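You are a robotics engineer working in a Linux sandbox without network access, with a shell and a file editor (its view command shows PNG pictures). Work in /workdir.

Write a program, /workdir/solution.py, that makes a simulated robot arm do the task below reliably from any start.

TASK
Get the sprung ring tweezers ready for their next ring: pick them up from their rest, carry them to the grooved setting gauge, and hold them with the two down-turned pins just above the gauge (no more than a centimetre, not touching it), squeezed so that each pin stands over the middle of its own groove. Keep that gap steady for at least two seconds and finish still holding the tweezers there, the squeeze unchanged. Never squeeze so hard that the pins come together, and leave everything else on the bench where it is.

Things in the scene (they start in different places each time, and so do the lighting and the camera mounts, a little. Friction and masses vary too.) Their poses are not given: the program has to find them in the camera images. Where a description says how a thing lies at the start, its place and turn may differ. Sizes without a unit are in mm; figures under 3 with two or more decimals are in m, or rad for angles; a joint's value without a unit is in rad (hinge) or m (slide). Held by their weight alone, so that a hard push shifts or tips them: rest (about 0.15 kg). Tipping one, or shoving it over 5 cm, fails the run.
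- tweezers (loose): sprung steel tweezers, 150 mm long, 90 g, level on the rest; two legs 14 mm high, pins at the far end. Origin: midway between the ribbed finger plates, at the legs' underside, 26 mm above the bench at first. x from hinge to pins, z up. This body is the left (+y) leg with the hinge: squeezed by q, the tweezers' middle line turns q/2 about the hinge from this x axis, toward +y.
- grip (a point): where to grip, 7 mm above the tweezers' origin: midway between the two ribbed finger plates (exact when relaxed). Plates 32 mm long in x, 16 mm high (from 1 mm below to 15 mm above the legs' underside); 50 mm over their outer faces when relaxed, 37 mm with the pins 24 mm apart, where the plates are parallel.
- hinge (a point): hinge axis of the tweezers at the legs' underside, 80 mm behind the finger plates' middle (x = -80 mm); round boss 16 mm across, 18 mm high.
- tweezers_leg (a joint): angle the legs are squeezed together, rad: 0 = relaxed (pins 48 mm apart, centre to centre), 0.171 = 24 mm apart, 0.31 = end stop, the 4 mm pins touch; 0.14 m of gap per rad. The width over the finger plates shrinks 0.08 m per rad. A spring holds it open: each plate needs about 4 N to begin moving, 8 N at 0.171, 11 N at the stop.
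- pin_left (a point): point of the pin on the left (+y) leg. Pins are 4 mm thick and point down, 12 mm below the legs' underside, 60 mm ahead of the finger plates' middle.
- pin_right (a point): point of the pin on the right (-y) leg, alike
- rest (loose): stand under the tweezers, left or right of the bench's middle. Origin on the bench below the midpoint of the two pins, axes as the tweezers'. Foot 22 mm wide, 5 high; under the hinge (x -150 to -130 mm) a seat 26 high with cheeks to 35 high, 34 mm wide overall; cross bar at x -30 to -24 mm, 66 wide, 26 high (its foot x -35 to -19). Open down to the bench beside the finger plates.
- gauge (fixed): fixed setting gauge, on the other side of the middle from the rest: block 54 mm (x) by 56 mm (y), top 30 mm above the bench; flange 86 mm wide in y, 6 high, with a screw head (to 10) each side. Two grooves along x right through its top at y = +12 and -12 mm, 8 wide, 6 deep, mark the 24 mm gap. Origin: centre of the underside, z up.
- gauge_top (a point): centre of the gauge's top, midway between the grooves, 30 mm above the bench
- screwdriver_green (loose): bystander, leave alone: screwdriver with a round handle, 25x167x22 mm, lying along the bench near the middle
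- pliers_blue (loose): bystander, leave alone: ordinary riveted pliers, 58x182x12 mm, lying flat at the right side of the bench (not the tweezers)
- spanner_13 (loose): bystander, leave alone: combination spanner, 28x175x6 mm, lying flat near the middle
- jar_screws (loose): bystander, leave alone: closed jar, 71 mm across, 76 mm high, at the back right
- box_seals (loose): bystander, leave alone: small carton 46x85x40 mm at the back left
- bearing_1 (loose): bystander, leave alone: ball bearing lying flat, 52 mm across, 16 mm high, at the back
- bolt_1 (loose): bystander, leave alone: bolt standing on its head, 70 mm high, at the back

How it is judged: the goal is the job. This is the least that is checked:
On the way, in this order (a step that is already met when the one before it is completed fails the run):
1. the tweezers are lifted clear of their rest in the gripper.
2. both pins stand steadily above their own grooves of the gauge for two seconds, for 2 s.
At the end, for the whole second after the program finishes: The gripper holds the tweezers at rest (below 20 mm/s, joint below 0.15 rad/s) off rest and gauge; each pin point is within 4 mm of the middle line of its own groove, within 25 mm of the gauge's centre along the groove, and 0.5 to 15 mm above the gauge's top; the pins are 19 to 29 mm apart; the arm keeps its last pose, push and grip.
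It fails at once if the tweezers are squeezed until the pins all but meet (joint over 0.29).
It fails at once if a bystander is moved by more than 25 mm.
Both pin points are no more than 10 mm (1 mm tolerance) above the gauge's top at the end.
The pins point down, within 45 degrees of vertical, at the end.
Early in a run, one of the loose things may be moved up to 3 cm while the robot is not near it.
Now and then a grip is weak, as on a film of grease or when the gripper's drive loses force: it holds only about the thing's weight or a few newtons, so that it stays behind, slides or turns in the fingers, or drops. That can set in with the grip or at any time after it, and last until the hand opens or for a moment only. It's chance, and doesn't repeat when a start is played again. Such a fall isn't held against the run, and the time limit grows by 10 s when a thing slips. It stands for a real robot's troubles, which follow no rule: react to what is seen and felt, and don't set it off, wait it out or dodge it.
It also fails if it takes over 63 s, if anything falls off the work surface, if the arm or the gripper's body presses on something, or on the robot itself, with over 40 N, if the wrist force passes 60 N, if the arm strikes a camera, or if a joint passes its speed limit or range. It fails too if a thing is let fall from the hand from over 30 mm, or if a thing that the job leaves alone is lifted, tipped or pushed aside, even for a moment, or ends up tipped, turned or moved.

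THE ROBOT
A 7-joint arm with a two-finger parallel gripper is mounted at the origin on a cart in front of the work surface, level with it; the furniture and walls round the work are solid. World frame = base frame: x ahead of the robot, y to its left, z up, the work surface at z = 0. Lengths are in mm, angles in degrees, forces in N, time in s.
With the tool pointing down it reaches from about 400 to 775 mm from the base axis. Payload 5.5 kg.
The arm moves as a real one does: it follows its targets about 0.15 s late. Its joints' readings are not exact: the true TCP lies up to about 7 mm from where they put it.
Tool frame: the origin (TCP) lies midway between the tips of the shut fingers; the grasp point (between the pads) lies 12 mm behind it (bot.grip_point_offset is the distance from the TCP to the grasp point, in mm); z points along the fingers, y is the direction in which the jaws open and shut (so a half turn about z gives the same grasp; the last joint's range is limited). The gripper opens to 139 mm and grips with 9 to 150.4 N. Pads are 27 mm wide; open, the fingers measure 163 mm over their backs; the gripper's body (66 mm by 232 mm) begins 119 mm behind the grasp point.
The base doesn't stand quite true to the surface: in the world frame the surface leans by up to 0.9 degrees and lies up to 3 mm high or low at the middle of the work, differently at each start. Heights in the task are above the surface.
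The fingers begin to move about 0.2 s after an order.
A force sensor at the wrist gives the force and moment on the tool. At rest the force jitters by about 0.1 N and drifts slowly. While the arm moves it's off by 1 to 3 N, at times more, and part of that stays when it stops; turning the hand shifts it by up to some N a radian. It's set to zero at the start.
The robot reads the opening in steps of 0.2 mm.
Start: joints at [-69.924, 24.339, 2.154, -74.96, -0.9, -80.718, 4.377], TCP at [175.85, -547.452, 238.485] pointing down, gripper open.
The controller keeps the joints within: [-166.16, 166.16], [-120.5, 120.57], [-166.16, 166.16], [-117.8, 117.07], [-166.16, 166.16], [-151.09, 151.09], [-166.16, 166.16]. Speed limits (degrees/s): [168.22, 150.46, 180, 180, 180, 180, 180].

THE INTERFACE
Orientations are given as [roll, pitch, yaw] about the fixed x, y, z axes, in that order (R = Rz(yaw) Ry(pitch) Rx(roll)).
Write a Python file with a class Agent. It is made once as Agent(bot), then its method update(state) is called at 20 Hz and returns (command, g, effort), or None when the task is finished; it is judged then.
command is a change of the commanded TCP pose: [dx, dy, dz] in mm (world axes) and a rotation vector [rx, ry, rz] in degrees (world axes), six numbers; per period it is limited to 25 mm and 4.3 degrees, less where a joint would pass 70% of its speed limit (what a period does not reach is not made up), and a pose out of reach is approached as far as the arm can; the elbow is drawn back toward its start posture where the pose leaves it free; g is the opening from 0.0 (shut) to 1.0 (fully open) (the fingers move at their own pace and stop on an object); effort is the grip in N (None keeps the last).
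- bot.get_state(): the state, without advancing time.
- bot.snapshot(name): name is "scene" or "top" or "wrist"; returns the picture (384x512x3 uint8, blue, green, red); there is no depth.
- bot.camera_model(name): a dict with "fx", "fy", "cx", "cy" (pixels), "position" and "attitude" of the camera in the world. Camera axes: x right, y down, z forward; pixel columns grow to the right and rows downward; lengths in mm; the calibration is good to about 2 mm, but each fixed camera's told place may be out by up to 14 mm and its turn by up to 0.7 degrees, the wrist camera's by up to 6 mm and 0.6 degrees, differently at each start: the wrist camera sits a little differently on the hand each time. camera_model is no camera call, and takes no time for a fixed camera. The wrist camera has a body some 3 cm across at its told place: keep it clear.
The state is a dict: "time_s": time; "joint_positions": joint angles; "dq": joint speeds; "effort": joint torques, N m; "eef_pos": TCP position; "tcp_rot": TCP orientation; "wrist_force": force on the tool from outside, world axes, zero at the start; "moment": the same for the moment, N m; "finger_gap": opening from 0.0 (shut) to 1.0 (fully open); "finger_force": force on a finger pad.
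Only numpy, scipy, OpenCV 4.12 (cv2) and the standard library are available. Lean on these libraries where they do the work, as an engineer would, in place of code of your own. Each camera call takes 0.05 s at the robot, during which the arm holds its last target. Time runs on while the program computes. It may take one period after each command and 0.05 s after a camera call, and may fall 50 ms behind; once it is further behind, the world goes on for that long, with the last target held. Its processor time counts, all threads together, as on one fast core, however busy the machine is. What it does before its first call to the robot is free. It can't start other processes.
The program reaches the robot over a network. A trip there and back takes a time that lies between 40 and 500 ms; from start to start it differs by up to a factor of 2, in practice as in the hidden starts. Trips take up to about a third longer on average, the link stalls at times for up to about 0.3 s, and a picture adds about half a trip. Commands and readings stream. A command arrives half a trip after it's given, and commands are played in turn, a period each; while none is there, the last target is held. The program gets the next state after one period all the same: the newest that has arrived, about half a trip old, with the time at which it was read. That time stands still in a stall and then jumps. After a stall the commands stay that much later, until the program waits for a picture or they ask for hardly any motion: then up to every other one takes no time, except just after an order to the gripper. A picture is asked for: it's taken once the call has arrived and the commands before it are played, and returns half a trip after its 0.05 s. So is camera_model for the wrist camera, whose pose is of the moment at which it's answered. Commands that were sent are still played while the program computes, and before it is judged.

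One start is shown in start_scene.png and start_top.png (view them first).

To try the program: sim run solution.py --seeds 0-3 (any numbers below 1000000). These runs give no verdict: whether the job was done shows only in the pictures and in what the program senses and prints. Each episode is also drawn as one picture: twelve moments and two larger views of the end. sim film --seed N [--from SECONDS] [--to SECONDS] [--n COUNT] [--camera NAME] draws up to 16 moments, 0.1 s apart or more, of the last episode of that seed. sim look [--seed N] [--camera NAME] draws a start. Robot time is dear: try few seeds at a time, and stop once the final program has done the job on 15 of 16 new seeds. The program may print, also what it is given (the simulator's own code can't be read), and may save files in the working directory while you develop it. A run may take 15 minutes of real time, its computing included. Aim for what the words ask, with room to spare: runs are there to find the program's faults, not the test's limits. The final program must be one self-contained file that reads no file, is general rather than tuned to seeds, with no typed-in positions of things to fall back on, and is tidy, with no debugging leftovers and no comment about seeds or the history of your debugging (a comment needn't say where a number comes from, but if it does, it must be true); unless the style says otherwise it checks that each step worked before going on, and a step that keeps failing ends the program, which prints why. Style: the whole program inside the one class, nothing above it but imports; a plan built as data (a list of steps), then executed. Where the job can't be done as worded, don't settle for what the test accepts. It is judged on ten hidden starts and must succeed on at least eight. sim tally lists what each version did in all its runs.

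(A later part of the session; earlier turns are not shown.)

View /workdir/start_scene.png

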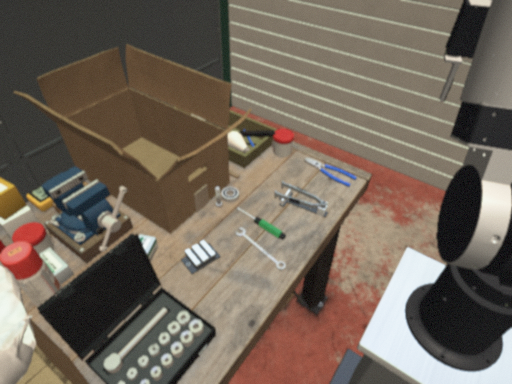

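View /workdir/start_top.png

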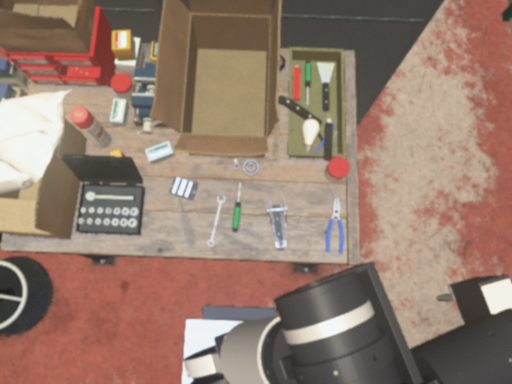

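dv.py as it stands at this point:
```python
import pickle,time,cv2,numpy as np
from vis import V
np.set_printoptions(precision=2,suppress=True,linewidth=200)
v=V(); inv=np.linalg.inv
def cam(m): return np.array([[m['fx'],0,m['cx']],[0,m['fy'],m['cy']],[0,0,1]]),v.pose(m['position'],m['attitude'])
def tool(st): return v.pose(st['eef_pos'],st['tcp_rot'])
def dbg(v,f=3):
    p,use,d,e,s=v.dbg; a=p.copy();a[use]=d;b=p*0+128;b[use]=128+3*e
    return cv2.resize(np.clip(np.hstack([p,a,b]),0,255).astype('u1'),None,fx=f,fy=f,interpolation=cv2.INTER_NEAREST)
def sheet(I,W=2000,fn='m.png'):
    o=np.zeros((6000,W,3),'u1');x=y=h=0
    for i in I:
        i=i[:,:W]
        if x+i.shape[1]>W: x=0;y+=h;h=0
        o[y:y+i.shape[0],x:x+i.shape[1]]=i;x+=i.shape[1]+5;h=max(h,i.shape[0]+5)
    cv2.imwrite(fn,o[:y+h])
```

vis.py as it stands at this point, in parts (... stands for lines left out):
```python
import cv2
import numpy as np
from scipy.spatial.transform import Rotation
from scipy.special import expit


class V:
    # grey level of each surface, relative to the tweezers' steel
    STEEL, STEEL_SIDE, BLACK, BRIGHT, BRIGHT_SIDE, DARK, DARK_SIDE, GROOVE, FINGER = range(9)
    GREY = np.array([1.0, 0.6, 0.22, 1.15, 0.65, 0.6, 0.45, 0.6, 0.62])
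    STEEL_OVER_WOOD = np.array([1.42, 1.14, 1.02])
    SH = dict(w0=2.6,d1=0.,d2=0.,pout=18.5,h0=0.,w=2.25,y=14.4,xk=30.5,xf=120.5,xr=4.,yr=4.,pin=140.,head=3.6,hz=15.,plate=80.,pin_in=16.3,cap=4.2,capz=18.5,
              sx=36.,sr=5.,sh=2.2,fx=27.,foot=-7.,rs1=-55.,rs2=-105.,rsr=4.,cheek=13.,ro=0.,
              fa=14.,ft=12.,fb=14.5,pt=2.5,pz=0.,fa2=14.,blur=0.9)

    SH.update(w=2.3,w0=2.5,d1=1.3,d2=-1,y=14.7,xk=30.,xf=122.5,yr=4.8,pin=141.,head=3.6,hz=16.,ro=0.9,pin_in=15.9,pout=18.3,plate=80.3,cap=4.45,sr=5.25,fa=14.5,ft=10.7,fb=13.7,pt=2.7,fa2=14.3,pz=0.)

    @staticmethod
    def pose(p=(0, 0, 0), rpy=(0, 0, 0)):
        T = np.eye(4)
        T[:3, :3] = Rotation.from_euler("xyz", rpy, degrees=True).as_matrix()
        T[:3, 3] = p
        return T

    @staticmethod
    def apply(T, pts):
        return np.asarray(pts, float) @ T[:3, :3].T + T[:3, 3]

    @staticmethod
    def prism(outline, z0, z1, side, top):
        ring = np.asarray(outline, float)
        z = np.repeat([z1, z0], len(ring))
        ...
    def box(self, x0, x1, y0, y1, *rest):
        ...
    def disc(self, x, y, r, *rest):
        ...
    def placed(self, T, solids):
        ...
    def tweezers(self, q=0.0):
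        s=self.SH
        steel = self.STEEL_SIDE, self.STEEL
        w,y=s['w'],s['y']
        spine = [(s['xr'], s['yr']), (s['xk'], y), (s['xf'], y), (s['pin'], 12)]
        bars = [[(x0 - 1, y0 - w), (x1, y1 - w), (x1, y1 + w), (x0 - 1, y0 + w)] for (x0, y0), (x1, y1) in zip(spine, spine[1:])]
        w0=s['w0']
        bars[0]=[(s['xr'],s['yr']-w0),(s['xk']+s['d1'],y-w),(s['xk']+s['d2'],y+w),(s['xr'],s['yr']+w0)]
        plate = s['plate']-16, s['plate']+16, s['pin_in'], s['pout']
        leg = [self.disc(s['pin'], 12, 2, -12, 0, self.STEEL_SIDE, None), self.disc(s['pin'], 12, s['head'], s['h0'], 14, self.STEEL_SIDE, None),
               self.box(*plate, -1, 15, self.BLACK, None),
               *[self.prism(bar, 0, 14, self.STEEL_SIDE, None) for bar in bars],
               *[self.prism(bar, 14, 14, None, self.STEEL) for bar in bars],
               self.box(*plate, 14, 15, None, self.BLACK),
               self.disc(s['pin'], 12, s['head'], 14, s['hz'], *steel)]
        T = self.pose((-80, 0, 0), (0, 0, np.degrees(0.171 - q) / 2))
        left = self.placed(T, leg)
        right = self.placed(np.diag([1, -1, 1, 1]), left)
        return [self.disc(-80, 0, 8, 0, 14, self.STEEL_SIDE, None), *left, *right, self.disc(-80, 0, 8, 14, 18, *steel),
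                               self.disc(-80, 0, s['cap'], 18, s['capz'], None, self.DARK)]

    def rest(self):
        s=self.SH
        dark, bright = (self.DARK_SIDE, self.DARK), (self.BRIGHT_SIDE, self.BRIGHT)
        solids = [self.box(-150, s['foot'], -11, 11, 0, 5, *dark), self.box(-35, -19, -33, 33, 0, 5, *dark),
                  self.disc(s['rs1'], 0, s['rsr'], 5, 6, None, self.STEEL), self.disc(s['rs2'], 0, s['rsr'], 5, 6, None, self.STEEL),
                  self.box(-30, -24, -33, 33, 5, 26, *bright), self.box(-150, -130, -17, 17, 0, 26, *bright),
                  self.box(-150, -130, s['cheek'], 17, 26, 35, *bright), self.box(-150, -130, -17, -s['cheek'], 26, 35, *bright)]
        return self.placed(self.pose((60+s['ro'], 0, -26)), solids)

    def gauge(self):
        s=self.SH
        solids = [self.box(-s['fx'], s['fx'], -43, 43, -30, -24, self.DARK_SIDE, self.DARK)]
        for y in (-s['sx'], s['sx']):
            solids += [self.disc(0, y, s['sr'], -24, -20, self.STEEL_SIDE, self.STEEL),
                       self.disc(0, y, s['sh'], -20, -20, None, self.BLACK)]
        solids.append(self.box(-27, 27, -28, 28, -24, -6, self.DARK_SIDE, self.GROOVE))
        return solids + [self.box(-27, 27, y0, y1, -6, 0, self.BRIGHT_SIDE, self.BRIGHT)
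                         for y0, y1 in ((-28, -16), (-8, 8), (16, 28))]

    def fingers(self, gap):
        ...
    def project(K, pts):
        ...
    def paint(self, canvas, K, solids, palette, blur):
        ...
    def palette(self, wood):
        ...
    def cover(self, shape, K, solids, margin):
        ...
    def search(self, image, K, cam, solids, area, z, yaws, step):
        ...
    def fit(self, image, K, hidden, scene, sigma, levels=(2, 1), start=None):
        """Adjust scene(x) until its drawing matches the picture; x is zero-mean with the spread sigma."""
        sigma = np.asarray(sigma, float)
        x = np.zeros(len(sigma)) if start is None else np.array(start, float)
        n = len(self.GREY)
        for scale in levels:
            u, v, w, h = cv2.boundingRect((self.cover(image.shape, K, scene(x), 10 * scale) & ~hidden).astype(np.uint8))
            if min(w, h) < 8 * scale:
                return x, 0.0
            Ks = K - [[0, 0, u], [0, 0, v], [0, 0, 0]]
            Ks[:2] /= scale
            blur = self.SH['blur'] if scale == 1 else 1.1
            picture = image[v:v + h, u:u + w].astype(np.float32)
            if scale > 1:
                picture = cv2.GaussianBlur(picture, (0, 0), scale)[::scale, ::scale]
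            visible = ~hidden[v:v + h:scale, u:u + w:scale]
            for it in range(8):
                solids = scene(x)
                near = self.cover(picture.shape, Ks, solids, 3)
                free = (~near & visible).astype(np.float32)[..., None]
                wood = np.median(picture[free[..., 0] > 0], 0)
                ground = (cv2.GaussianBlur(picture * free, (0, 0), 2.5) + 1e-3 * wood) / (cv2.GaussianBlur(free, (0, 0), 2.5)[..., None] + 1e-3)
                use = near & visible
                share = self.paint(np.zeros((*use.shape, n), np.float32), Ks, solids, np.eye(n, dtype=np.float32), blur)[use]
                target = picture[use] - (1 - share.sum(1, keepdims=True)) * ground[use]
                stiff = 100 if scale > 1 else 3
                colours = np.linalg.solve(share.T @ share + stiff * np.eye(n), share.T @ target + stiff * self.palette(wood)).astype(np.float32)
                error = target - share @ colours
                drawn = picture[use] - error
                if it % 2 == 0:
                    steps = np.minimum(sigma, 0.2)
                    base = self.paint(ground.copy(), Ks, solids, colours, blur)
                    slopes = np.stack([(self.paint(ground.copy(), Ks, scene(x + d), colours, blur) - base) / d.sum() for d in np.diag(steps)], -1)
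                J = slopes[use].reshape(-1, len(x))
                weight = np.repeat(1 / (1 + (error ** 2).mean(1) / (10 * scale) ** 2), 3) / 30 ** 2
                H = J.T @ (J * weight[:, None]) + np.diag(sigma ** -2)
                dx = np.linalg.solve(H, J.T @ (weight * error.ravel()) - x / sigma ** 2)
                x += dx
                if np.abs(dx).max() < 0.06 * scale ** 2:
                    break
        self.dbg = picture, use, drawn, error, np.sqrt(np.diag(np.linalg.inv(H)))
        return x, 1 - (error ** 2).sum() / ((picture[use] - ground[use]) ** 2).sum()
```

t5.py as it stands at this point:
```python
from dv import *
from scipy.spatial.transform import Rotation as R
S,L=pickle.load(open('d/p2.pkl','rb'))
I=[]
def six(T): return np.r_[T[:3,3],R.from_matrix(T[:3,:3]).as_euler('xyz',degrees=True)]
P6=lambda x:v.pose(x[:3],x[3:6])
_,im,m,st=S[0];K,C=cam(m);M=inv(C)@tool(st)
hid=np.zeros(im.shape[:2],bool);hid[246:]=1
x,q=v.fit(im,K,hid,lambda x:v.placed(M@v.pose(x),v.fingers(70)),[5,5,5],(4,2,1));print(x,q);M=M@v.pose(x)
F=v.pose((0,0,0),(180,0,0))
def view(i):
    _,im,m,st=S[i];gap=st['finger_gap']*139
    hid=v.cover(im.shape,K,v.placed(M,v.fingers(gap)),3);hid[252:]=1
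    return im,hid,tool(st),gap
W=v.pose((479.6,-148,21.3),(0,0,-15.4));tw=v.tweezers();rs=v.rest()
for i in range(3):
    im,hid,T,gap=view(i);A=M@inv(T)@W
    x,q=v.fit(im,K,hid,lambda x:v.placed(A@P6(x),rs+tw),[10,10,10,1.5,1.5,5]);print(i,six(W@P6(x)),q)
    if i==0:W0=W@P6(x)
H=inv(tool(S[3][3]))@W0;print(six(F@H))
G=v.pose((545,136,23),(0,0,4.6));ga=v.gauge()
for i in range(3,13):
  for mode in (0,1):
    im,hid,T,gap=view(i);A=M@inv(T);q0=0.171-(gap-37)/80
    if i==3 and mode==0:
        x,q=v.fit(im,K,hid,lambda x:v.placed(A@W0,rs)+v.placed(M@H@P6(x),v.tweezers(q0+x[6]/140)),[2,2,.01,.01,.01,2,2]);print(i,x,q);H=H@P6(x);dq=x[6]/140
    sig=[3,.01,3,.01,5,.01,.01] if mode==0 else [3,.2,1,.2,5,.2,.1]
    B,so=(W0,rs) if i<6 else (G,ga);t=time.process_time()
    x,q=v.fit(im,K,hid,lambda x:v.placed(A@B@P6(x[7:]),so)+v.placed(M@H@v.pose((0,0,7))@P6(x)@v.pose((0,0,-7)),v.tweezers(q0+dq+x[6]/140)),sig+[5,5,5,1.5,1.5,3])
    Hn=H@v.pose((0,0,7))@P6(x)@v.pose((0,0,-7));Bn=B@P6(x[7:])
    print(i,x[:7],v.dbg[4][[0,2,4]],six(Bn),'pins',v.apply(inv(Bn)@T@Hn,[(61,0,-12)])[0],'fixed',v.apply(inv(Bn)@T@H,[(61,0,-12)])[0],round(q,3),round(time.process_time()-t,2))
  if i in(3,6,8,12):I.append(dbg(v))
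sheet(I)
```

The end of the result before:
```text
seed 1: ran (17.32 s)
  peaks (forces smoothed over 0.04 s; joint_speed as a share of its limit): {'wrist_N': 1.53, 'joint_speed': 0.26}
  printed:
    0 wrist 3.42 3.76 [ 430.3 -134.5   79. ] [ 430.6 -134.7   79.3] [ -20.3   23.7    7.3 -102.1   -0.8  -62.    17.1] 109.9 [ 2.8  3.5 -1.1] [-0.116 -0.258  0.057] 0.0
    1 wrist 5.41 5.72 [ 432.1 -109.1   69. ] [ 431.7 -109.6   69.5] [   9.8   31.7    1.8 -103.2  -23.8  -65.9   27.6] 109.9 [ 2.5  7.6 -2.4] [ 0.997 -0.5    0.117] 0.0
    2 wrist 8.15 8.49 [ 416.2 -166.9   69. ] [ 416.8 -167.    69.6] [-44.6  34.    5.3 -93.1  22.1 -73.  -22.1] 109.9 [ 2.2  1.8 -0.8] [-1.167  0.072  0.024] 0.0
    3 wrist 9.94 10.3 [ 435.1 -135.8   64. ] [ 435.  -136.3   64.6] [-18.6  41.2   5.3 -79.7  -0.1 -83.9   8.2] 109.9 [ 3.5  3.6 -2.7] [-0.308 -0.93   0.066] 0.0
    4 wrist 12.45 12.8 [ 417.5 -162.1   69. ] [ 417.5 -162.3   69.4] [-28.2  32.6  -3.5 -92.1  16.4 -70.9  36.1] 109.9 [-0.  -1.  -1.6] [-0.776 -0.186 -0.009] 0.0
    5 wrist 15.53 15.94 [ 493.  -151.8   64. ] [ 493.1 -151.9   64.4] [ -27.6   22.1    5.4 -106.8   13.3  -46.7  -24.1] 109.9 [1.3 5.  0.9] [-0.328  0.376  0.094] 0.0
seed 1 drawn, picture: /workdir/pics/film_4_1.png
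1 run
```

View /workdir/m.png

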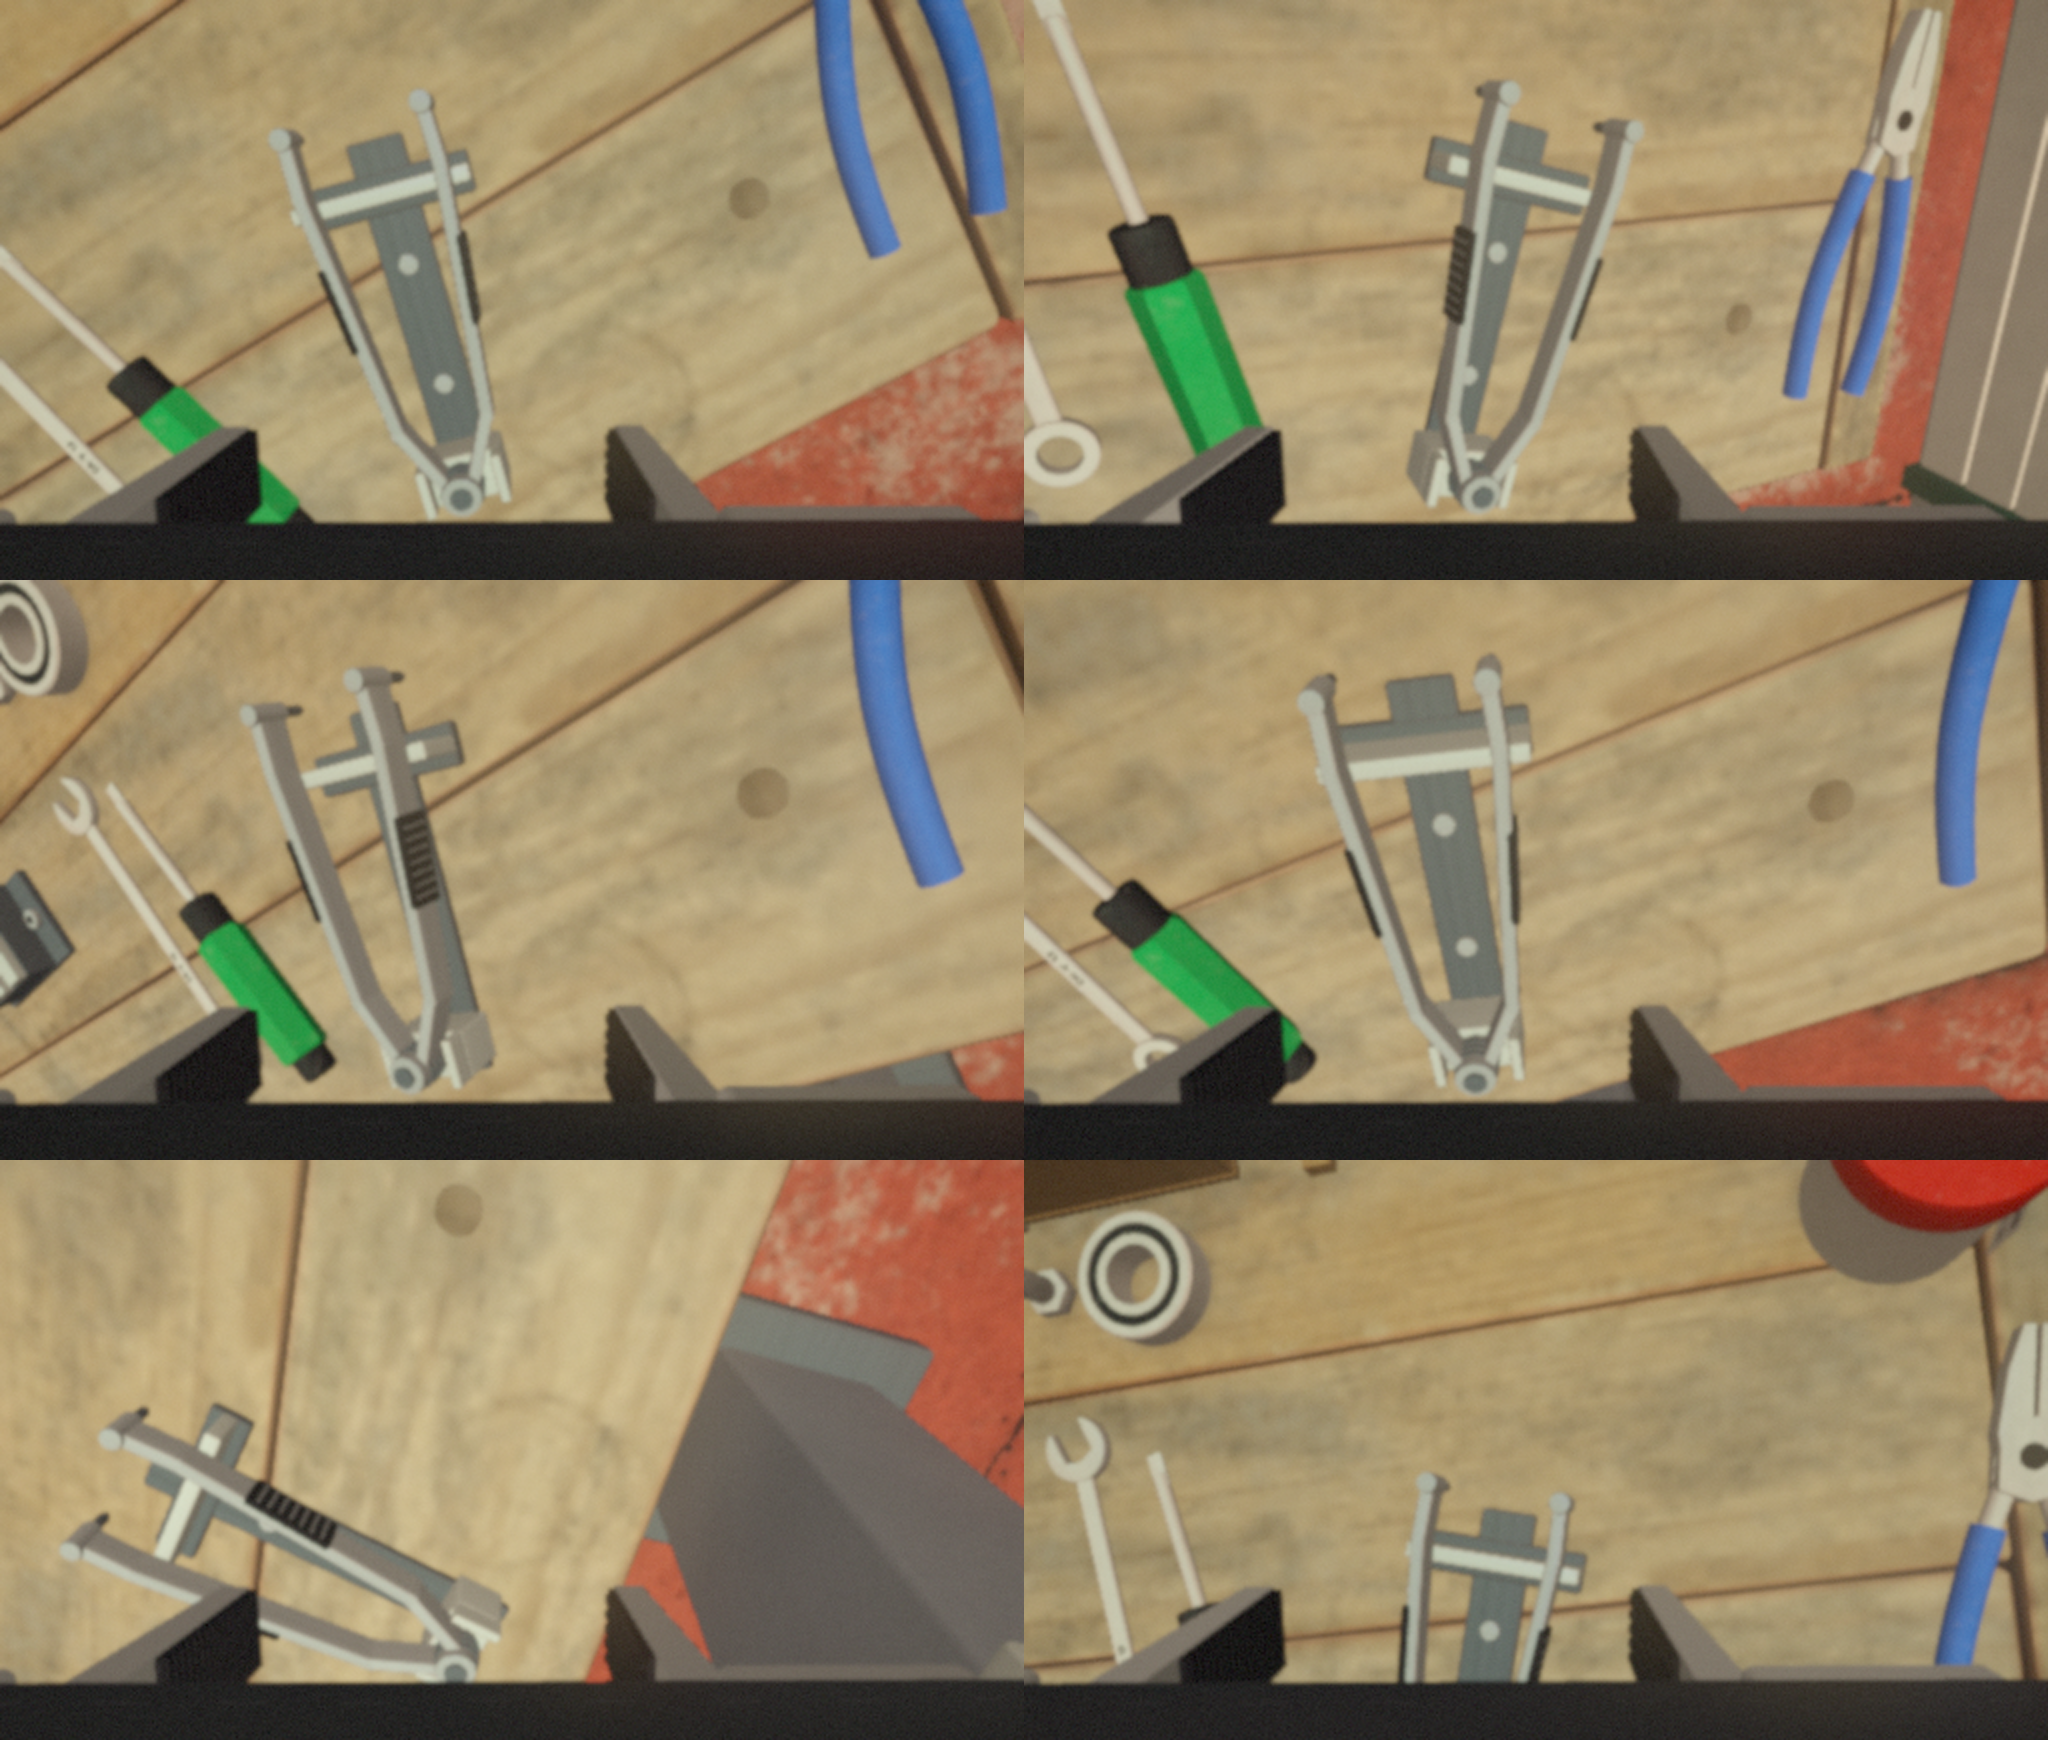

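```bash
cd /workdir; python3 - <<'E'
s=open('vis.py').read()
s=s.replace("self.disc(s['pin'], 12, 2, -12, 0, self.STEEL_SIDE, None)","self.disc(s['pin'], s['py'], 2, s['tip'], 0, self.BLACK, None)")
s=s.replace("self.disc(s['pin'], 12,","self.disc(s['pin'], s['py'],").replace("(s['pin'], 12)]","(s['pin'], s['py2'])]")
s=s.replace("self.disc(s['pin'], s['py'], s['head'], 14, s['hz'], *steel)","self.disc(s['pin'], s['py'], s['head'], s['hz'], s['hz'], None, self.STEEL)").replace("s['h0'], 14,","s['h0'], s['hz'],")
s=s.replace("SH = dict(","SH = dict(tip=-11.,py=12.,py2=12.,k1=0.,bz=18.,br=8.,rz=0.,")
s=s.replace("self.disc(-80, 0, 8, 14, 18, *steel)","self.disc(-80, 0, s['br'], 14, s['bz'], *steel)").replace("(60+s['ro'], 0, -26)","(60+s['ro'], 0, s['rz']-26)")
s=s.replace("""    @staticmethod
    def project(K, pts):
        return pts[:, :2] / np.maximum(pts[:, 2:], 20) * np.diag(K)[:2] + K[:2, 2]""","""    def project(self, K, pts):
        n = pts[:, :2] / np.maximum(pts[:, 2:], 20)
        return n * (1 + self.SH['k1'] * 0.02 * np.minimum((n * n).sum(1, keepdims=True), 1)) * np.diag(K)[:2] + K[:2, 2]""")
s=s.replace("        self.dbg =","        self.ne = J.T @ (J * weight[:, None]), J.T @ (weight * error.ravel())\n        self.dbg =").replace("range(8)","range(getattr(self,'its',8))")
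open('vis.py','w').write(s)
E
cat > t6.py <<'E'
from dv import *
import sys
from scipy.spatial.transform import Rotation as R
from multiprocessing import Pool
def six(T): return np.r_[T[:3,3],R.from_matrix(T[:3,:3]).as_euler('xyz',degrees=True)]
P6=lambda x:v.pose(x[:3],x[3:6])
ld=lambda n:pickle.load(open(f'd/{n}.pkl','rb'))[0]
S=ld('p3')+ld('p2')[:3]+ld('p1')[2:5]
K,C=cam(S[0][2]);M=inv(C)@tool(S[0][3])@v.pose((-3.49,-3.33,-3.97))
keys='w w0 d1 d2 y xk xf yr pin py2 head hz h0 tip plate pin_in pout cap capz br foot rs1 rs2 rsr cheek ro k1'.split()+sys.argv[1:]
W=v.pose((478.5,-147.8,19),(0,1.3,-15.4))
def one(a):
    i,base,Wi=a;v.SH=base
    _,im,m,st=S[i];hid=v.cover(im.shape,K,v.placed(M,v.fingers(st['finger_gap']*139)),3);hid[252:]=1
    A=M@inv(tool(st));so=v.rest()+v.tweezers();v.its=8
    x,q=v.fit(im,K,hid,lambda x:v.placed(A@Wi@P6(x),so),[10,10,10,3,3,5],(2,1) if Wi is W or (Wi==W).all() else (1,));Wi=Wi@P6(x);d=dbg(v,2)
    def scene(x):
        v.SH={**base,**{k:base[k]+d for k,d in zip(keys,x[6:])}}
        return v.placed(A@Wi@P6(x),v.rest()+v.tweezers())
    v.its=1;v.fit(im,K,hid,scene,[1]*(6+len(keys)),(1,));H,g=v.ne
    B=H[6:,:6]@inv(H[:6,:6]);return Wi,H[6:,6:]-B@H[:6,6:],g[6:]-B@g[:6],q,d
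Ws=[W]*len(S);base=dict(v.SH)
with Pool(4) as p:
  for it in range(8):
    r=p.map(one,[(i,base,Ws[i]) for i in range(len(S))]);Ws=[a[0] for a in r]
    H=sum(a[1] for a in r)+np.eye(len(keys));d=np.linalg.solve(H,sum(a[2] for a in r))
    base={**base,**{k:base[k]+e for k,e in zip(keys,d)}}
print({k:round(float(base[k]),2) for k in keys})
for a in r:print(six(a[0]),v.apply(a[0],[(60,0,-12)])[0],a[3])
sheet([a[4] for a in r[:6]])
E
OMP_NUM_THREADS=1 python3 t6.py;OMP_NUM_THREADS=1 python3 t6.py py rz
```

View /workdir/m.png

```text
{'w': 2.35, 'w0': 2.56, 'd1': 1.1, 'd2': -1.06, 'y': 14.72, 'xk': 30.18, 'xf': 122.72, 'yr': 4.93, 'pin': 141.46, 'py2': 12.27, 'head': 3.56, 'hz': 16.91, 'h0': -0.54, 'tip': -8.66, 'plate': 80.22, 'pin_in': 15.89, 'pout': 18.2, 'cap': 4.64, 'capz': 18.89, 'br': 7.9, 'foot': -6.95, 'rs1': -55.42, 'rs2': -105.82, 'rsr': 3.95, 'cheek': 13.21, 'ro': 1.07, 'k1': -1.35}
[ 478.32 -146.8    19.21    0.24    2.13  -15.32] [ 535.73 -162.48    5.  ] 0.9734361
[ 477.43 -150.52   19.6     0.14    1.94  -15.8 ] [ 534.75 -166.71    5.58] 0.93221146
[ 481.34 -142.97   20.71    1.31    1.9   -14.81] [ 539.   -157.93    6.73] 0.8906998
[ 477.32 -147.21   20.6     0.35    1.9   -15.51] [ 534.74 -163.07    6.63] 0.9719146
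[ 480.49 -144.72   19.89    1.62    1.88  -14.83] [ 538.17 -159.64    5.94] 0.86973953
[ 479.1  -145.72   19.36    0.44    1.77  -15.29] [ 536.61 -161.35    5.51] 0.9735293
[ 478.2  -146.76   19.19    0.19    2.35  -15.35] [ 535.54 -162.47    4.74] 0.9786956
[ 478.47 -147.78   19.05    0.09    1.85  -15.47] [ 535.9  -163.65    5.13] 0.9831462
[ 478.57 -148.02   19.37    0.24    2.05  -15.53] [ 535.95 -163.91    5.23] 0.9830506
[ 478.21 -146.65   18.32    0.15    2.29  -15.36] [ 535.57 -162.38    3.93] 0.9735231
[ 479.31 -148.     19.74    0.14    2.18  -15.44] [ 536.67 -163.81    5.46] 0.97750896
[ 478.65 -147.58   19.54    0.12    1.88  -15.45] [ 536.08 -163.43    5.58] 0.9804997
{'w': 2.35, 'w0': 2.58, 'd1': 1.11, 'd2': -1.05, 'y': 14.74, 'xk': 30.13, 'xf': 122.84, 'yr': 4.95, 'pin': 141.42, 'py2': 12.26, 'head': 3.65, 'hz': 16.67, 'h0': -0.59, 'tip': -8.68, 'plate': 80.21, 'pin_in': 15.91, 'pout': 18.21, 'cap': 4.63, 'capz': 18.92, 'br': 7.89, 'foot': -6.9, 'rs1': -55.43, 'rs2': -105.87, 'rsr': 3.96, 'cheek': 13.23, 'ro': 1.07, 'k1': -1.41, 'py': 12.33, 'rz': -0.25}
[ 478.35 -146.78   19.12    0.29    2.22  -15.3 ] [ 535.75 -162.42    4.8 ] 0.97341716
[ 477.43 -150.58   19.53    0.13    1.99  -15.82] [ 534.73 -166.78    5.45] 0.93249935
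[ 481.44 -142.72   20.45    1.39    1.88  -14.84] [ 539.1  -157.69    6.49] 0.8905572
[ 477.23 -147.15   20.46    0.36    1.96  -15.5 ] [ 534.64 -162.99    6.41] 0.97223985
[ 480.63 -144.52   19.63    1.69    1.8   -14.88] [ 538.31 -159.49    5.75] 0.87022996
[ 479.09 -145.65   19.13    0.48    1.8   -15.28] [ 536.6  -161.26    5.25] 0.97432244
[ 478.22 -146.76   19.11    0.21    2.46  -15.35] [ 535.55 -162.45    4.55] 0.97813606
[ 478.44 -147.75   18.9     0.11    1.91  -15.48] [ 535.85 -163.62    4.9 ] 0.9836026
[ 478.54 -147.99   19.25    0.26    2.11  -15.53] [ 535.9  -163.87    5.05] 0.9837607
[ 478.25 -146.66   18.29    0.16    2.37  -15.36] [ 535.59 -162.38    3.82] 0.97195965
[ 479.37 -148.02   19.74    0.16    2.27  -15.44] [ 536.71 -163.81    5.38] 0.9770308
[ 478.64 -147.57   19.38    0.14    1.95  -15.45] [ 536.06 -163.4     5.34] 0.9807229
```

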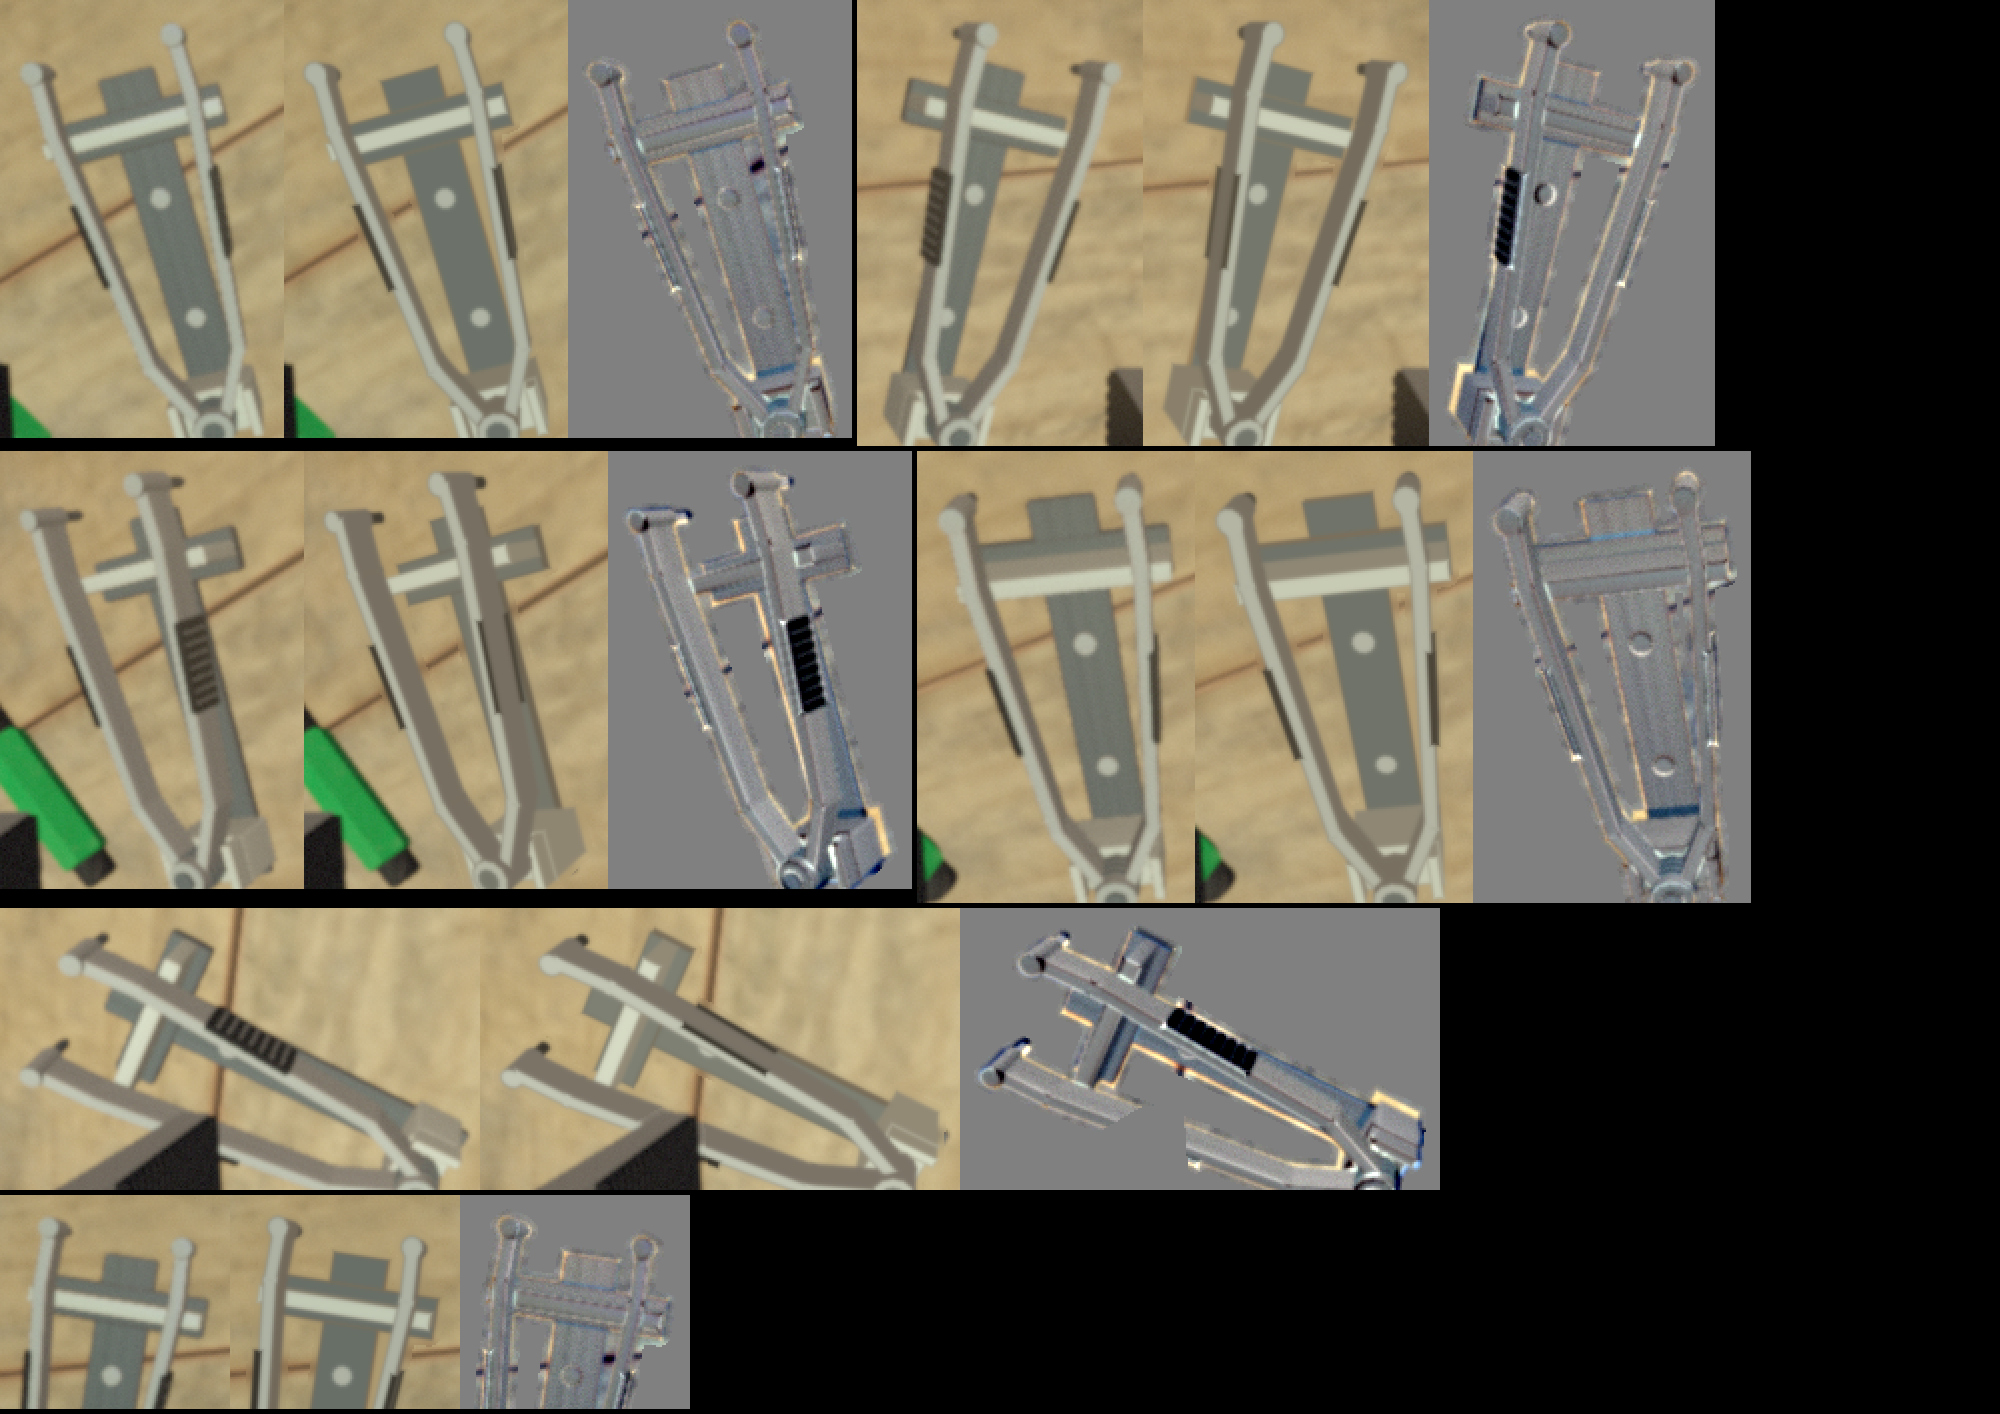

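```bash
cd /workdir; python3 - <<'E'
s=open('vis.py').read()
a=s.index("        solids = [self.box(-150, s['foot']");b=s.index("        return self.placed(self.pose((60+s['ro']")
s=s[:a]+'''        solids = [self.box(-150, s['foot'], -s['fw'], s['fw'], s['f0'], 5, *dark), self.box(-35-s['ce'], -19+s['ce'], -s['cw'], s['cw'], s['f0'], 5, *dark),
                  self.disc(s['rs1'], 0, s['rsr'], 5, s['rsz'], None, self.STEEL), self.disc(s['rs2'], 0, s['rsr'], 5, s['rsz'], None, self.STEEL),
                  self.box(-30-s['be'], -24+s['be'], -s['bw'], s['bw'], 5, 26, *bright), self.box(-150-s['se'], -130+s['se'], -s['sw'], s['sw'], 5, 26, *bright),
                  self.box(-150-s['se'], -130+s['se'], s['cheek'], s['sw'], 26, 35, *bright), self.box(-150-s['se'], -130+s['se'], -s['sw'], -s['cheek'], 26, 35, *bright)]
'''+s[b:]
s=s.replace("    @staticmethod\n    def pose","    SH.update(fw=11.,f0=0.,ce=0.,cw=33.,rsz=6.,be=0.,bw=33.,se=0.,sw=17.,ro=0.,pin=140.,hz=16.,tip=-9.,xf=121.5,y=14.5,plate=80.)\n    import os\n    GAM=float(os.environ.get('GAM',1))\n\n    @staticmethod\n    def pose",1)
s=s.replace("picture = image[v:v + h, u:u + w].astype(np.float32)","picture = 180*(image[v:v + h, u:u + w].astype(np.float32)/180)**self.GAM")
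open('vis.py','w').write(s)
s=open('t6.py').read()
s=s.replace("yr pin py2","yr py2").replace("cheek ro k1","cheek k1 fw f0 ce cw rsz be bw se sw")
open('t6.py','w').write(s)
E
export OMP_NUM_THREADS=1; GAM=2.2 python3 t6.py py ro;  python3 t6.py py ro
```

```text
{'w': 2.25, 'w0': 2.42, 'd1': 1.1, 'd2': -0.92, 'y': 14.64, 'xk': 29.68, 'xf': 121.61, 'yr': 5.06, 'py2': 12.15, 'head': 3.6, 'hz': 16.52, 'h0': 0.14, 'tip': -8.79, 'plate': 79.62, 'pin_in': 15.56, 'pout': 18.27, 'cap': 4.7, 'capz': 19.31, 'br': 7.61, 'foot': -7.13, 'rs1': -54.96, 'rs2': -104.89, 'rsr': 3.79, 'cheek': 13.19, 'k1': -0.71, 'fw': 10.72, 'f0': 0.29, 'ce': -0.17, 'cw': 32.76, 'rsz': 8.18, 'be': -0.2, 'bw': 32.8, 'se': -0.32, 'sw': 16.7, 'py': 12.22, 'ro': 0.05}
[ 479.18 -147.35   20.63    0.11    1.92  -15.36] [ 536.62 -163.11    6.63] 0.9826798
[ 478.54 -150.22   20.77    0.04    1.78  -15.76] [ 535.9  -166.41    6.91] 0.9670213
[ 481.8  -144.65   22.28    0.99    1.7   -14.96] [ 539.45 -159.85    8.51] 0.9423154
[ 478.65 -147.9    21.91    0.17    1.68  -15.55] [ 536.1  -163.84    8.16] 0.9829611
[ 480.47 -146.44   21.87    1.      1.71  -15.01] [ 538.1  -161.68    8.09] 0.9405458
[ 480.14 -146.5    21.24    0.17    1.71  -15.29] [ 537.66 -162.19    7.46] 0.9823196
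[ 479.07 -147.18   20.66    0.1     2.17  -15.39] [ 536.44 -162.95    6.39] 0.98249555
[ 479.62 -148.27   20.65    0.06    1.82  -15.48] [ 537.06 -164.16    6.75] 0.98720604
[ 479.72 -148.53   20.76    0.15    2.02  -15.51] [ 537.1  -164.43    6.66] 0.9884812
[ 479.01 -146.99   20.32    0.1     2.2   -15.38] [ 536.38 -162.75    6.02] 0.97778326
[ 480.01 -148.3    21.22    0.1     2.07  -15.45] [ 537.39 -164.15    7.06] 0.98179424
[ 479.75 -148.01   21.24    0.1     1.89  -15.45] [ 537.17 -163.86    7.26] 0.9835875
{'w': 2.33, 'w0': 2.51, 'd1': 0.99, 'd2': -1.01, 'y': 14.66, 'xk': 29.74, 'xf': 121.68, 'yr': 5.07, 'py2': 12.21, 'head': 3.68, 'hz': 16.54, 'h0': -0.2, 'tip': -8.21, 'plate': 79.47, 'pin_in': 15.82, 'pout': 18.11, 'cap': 4.57, 'capz': 19.36, 'br': 7.69, 'foot': -7.24, 'rs1': -54.98, 'rs2': -104.94, 'rsr': 3.92, 'cheek': 13.18, 'k1': -0.84, 'fw': 10.56, 'f0': -0.04, 'ce': -0.3, 'cw': 32.64, 'rsz': 8.0, 'be': -0.09, 'bw': 32.9, 'se': -0.22, 'sw': 16.75, 'py': 12.26, 'ro': 0.08}
[ 479.19 -147.3    20.49    0.22    2.04  -15.32] [ 536.62 -162.99    6.37] 0.9792067
[ 478.54 -150.24   20.75   -0.01    1.82  -15.78] [ 535.88 -166.44    6.85] 0.94165117
[ 481.92 -144.26   21.87    1.25    1.87  -14.81] [ 539.59 -159.24    7.92] 0.89811075
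[ 478.55 -147.81   21.67    0.24    1.78  -15.52] [ 535.99 -163.71    7.82] 0.9782987
[ 480.81 -145.87   21.08    1.41    1.83  -14.87] [ 538.48 -160.87    7.17] 0.8783527
[ 480.1  -146.4    20.95    0.34    1.73  -15.25] [ 537.62 -162.02    7.14] 0.9763023
[ 479.09 -147.15   20.61    0.16    2.28  -15.37] [ 536.44 -162.88    6.23] 0.9803318
[ 479.59 -148.24   20.57    0.1     1.88  -15.46] [ 537.01 -164.1     6.6 ] 0.98484516
[ 479.68 -148.5    20.68    0.18    2.08  -15.51] [ 537.05 -164.38    6.51] 0.98604155
[ 479.03 -146.99   20.34    0.11    2.32  -15.36] [ 536.38 -162.72    5.93] 0.97680527
[ 480.04 -148.3    21.22    0.12    2.14  -15.44] [ 537.41 -164.12    6.98] 0.9805034
[ 479.71 -147.99   21.17    0.11    1.89  -15.45] [ 537.13 -163.83    7.21] 0.9810909
```

```bash
cd /workdir; python3 - <<'E'
s=open('vis.py').read()
s=s.replace("    import os\n","    SH.update(w=2.25,w0=2.4,d1=1.1,d2=-.9,y=14.6,xk=29.7,xf=121.6,yr=5.05,py2=12.15,py=12.2,head=3.6,hz=16.5,h0=0.,tip=-9.,plate=79.6,pin_in=15.6,pout=18.3,cap=4.7,capz=19.3,br=7.6,foot=-7.1,rs1=-55.,rs2=-105.,rsr=3.8,cheek=13.2,fw=10.7,ce=-.2,cw=32.8,rsz=8.,be=-.2,bw=32.8,se=-.3,sw=16.7,ge=0.,gx=27.,fy=43.,gz=-20.)\n    import os\n")
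s=s.replace("-s['fx'], s['fx'], -43, 43","-s['fx'], s['fx'], -s['fy'], s['fy']").replace("self.box(-27, 27, y0, y1, -6, 0,","self.box(-s['gx'], s['gx'], y0-s['ge'], y1+s['ge'], -6, 0,").replace("self.box(-27, 27, -28, 28, -24, -6","self.box(-s['fx'], s['fx'], -28-s['ge'], 28+s['ge'], -24, -6")
s=s.replace("blur = self.SH['blur'] if","blur = float(self.os.environ.get('BL',0.9)) if")
open('vis.py','w').write(s)
E
cat > t7.py <<'E'
from dv import *
ld=lambda n:pickle.load(open(f'd/{n}.pkl','rb'))[0]
S=ld('p1')
def run(i,keys,build,sig,hidrow=None):
    _,im,m,st=S[i];K,C=cam(m);T=tool(st);gap=st['finger_gap']*139;M=inv(C)@T
    hid=np.zeros(im.shape[:2],bool);hid[(hidrow or 205):]=1
    base=dict(v.SH);n=len(sig)
    def scene(x):
        v.SH={**base,**{k:base[k]+d for k,d in zip(keys,x[n:])}}
        return build(x[:n],C,M,gap)
    x,q=v.fit(im,K,hid,scene,sig+[1.5]*len(keys),(1,1));print(i,x[:n],q,{k:round(float(v.SH[k]),2) for k in keys});v.SH=base
for i in (5,6):
    run(i,'sr sh fx fy ge gx'.split(),lambda x,C,M,g:v.placed(inv(C)@v.pose((542.4,139.8,26.7),(0,0,4.6))@v.pose(x[:3],x[3:]),v.gauge()),[10,10,10,2,2,5])
run(5,'fa ft fb pt fa2'.split(),lambda x,C,M,g:v.placed(M@v.pose(x+[-3.1,-3.4,-3.9]),v.fingers(g)),[5,5,5],246)
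S=ld('p3')
run(5,'fa ft fb pt fa2'.split(),lambda x,C,M,g:v.placed(M@v.pose(x+[-3.1,-3.4,-3.9]),v.fingers(g)),[5,5,5],246)
S=ld('p2')
run(1,'fa ft fb pt fa2'.split(),lambda x,C,M,g:v.placed(M@v.pose(x+[-3.1,-3.4,-3.9]),v.fingers(g)),[5,5,5],246)
E
export OMP_NUM_THREADS=1 GAM=2.2; for b in 0.7 0.9 1.1; do BL=$b python3 t7.py; done; sed -i 's/(61,0,-12)/(60,0,-12)/g; s/for mode in (0,1)/for mode in (0,)/' t5.py; python3 t5.py
```

```text
5 [-0.12  0.29 -0.23  0.19  1.62  0.07] 0.99088585 {'sr': 5.32, 'sh': 2.26, 'fx': 26.91, 'fy': 43.01, 'ge': -0.02, 'gx': 27.26}
6 [ 0.36 -0.27 -0.06  0.18  1.51  0.03] 0.99076104 {'sr': 5.32, 'sh': 2.36, 'fx': 26.96, 'fy': 43.01, 'ge': -0.03, 'gx': 27.17}
5 [-0.31 -0.    1.43] 0.9940342 {'fa': 14.36, 'ft': 10.97, 'fb': 13.67, 'pt': 3.05, 'fa2': 14.37}
5 [-0.03 -0.03  1.12] 0.9799538 {'fa': 14.14, 'ft': 11.05, 'fb': 13.74, 'pt': 2.97, 'fa2': 14.02}
1 [-0.48 -0.19  1.85] 0.9919714 {'fa': 14.45, 'ft': 11.29, 'fb': 13.96, 'pt': 3.2, 'fa2': 14.04}
5 [-0.21  0.28  0.    0.21  1.36  0.05] 0.99308413 {'sr': 5.23, 'sh': 2.18, 'fx': 26.85, 'fy': 42.94, 'ge': -0.01, 'gx': 27.24}
6 [ 0.29 -0.31  0.28  0.24  1.31 -0.01] 0.99326485 {'sr': 5.24, 'sh': 2.33, 'fx': 26.91, 'fy': 42.9, 'ge': -0.07, 'gx': 27.12}
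5 [-0.58 -0.15  1.96] 0.99663013 {'fa': 14.34, 'ft': 11.14, 'fb': 14.06, 'pt': 3.29, 'fa2': 14.14}
5 [-0.19 -0.13  1.39] 0.9817596 {'fa': 14.05, 'ft': 11.21, 'fb': 13.96, 'pt': 3.2, 'fa2': 13.89}
1 [-0.64 -0.27  2.15] 0.9942145 {'fa': 14.38, 'ft': 11.34, 'fb': 14.03, 'pt': 3.32, 'fa2': 14.28}
5 [-0.27  0.27  0.2   0.22  1.22  0.05] 0.9928016 {'sr': 5.15, 'sh': 2.17, 'fx': 26.77, 'fy': 42.84, 'ge': -0.03, 'gx': 27.22}
6 [ 0.25 -0.32  0.46  0.27  1.18 -0.02] 0.9928848 {'sr': 5.17, 'sh': 2.32, 'fx': 26.84, 'fy': 42.81, 'ge': -0.09, 'gx': 27.1}
5 [-0.72 -0.22  2.22] 0.9971919 {'fa': 14.29, 'ft': 11.22, 'fb': 14.24, 'pt': 3.44, 'fa2': 14.02}
5 [-0.28 -0.2   1.55] 0.98259604 {'fa': 13.96, 'ft': 11.33, 'fb': 14.04, 'pt': 3.38, 'fa2': 13.82}
1 [-0.71 -0.3   2.26] 0.99539566 {'fa': 14.3, 'ft': 11.38, 'fb': 14.03, 'pt': 3.42, 'fa2': 14.31}
[-3.6  -3.35 -2.61] 0.99451154
0 [ 479.2  -147.26   21.8     0.09    2.19  -15.4 ] 0.98208964
1 [ 479.68 -148.34   21.92    0.03    1.82  -15.46] 0.98675853
2 [ 479.77 -148.6    22.04    0.13    2.02  -15.5 ] 0.98812705
[-0.54  0.73  3.12  0.1   2.23  0.  ]
3 [-1.64 -0.54  0.    0.    0.    0.28  0.19] 0.93802625
3 [-0.08  0.    0.23 -0.    0.33 -0.    0.  ] [0.05 0.15 0.19] [ 479.58 -148.74   23.04    0.41    1.79  -15.61] pins [ 57.36   1.21 -13.8 ] fixed [ 57.55   1.22 -13.69] 0.983 0.94
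4 [-0.07 -0.    0.42 -0.    0.4  -0.    0.  ] [0.05 0.15 0.19] [ 479.06 -148.33   21.39    0.43    1.94  -15.55] pins [56.99  1.13 16.26] fixed [57.2   1.14 16.26] 0.988 0.81
5 [-0.06  0.    0.21 -0.    0.3  -0.    0.  ] [0.05 0.15 0.19] [ 479.24 -148.23   22.79    0.4     1.58  -15.5 ] pins [55.33  1.13 68.94] fixed [55.5   1.14 69.04] 0.986 0.82
6 [-0.1  -0.    0.06 -0.    0.31 -0.   -0.  ] [0.05 0.16 0.22] [545.5  137.3   22.76   0.12   1.62   4.71] pins [-45.18  -0.5   61.8 ] fixed [-44.97  -0.49  62.06] 0.989 0.56
7 [-0.3  -0.01  0.39  0.    1.25 -0.   -0.  ] [0.06 0.18 0.26] [546.04 136.89  24.19   0.18   1.     4.6 ] pins [-9.21  0.12 15.21] fixed [-8.47  0.13 16.11] 0.99 1.04
8 [-0.31 -0.01  0.44  0.    1.22 -0.   -0.  ] [0.06 0.18 0.27] [546.56 136.49  23.99   0.22   1.09   4.59] pins [-10.13   0.3    1.1 ] fixed [-9.38  0.32  1.91] 0.99 1.18
9 [-0.33 -0.01  0.45  0.    1.25 -0.   -0.  ] [0.06 0.18 0.27] [546.06 136.27  23.95   0.24   1.27   4.5 ] pins [-9.59  0.46  1.08] fixed [-8.82  0.48  1.92] 0.991 1.01
10 [-0.17 -0.01  0.    0.    0.08 -0.01 -0.  ] [0.04 0.15 0.18] [546.12 136.34  23.82   0.14   1.2    4.56] pins [-8.59  6.34  1.99] fixed [-8.4   6.35  2.06] 0.991 0.94
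11 [-0.04 -0.01 -0.02  0.   -5.41 -0.01 -0.  ] [0.03 0.14 0.15] [546.37 136.19  24.2    0.26   1.71   4.52] pins [-6.9   6.54 -1.7 ] fixed [-8.44  6.53 -7.41] 0.99 1.25
12 [-0.13 -0.01  0.07  0.   -4.89 -0.01 -0.  ] [0.05 0.15 0.19] [546.08 136.16  24.07   0.23   1.88   4.62] pins [-7.93  0.57 19.99] fixed [-9.24  0.57 14.75] 0.99 1.18
```

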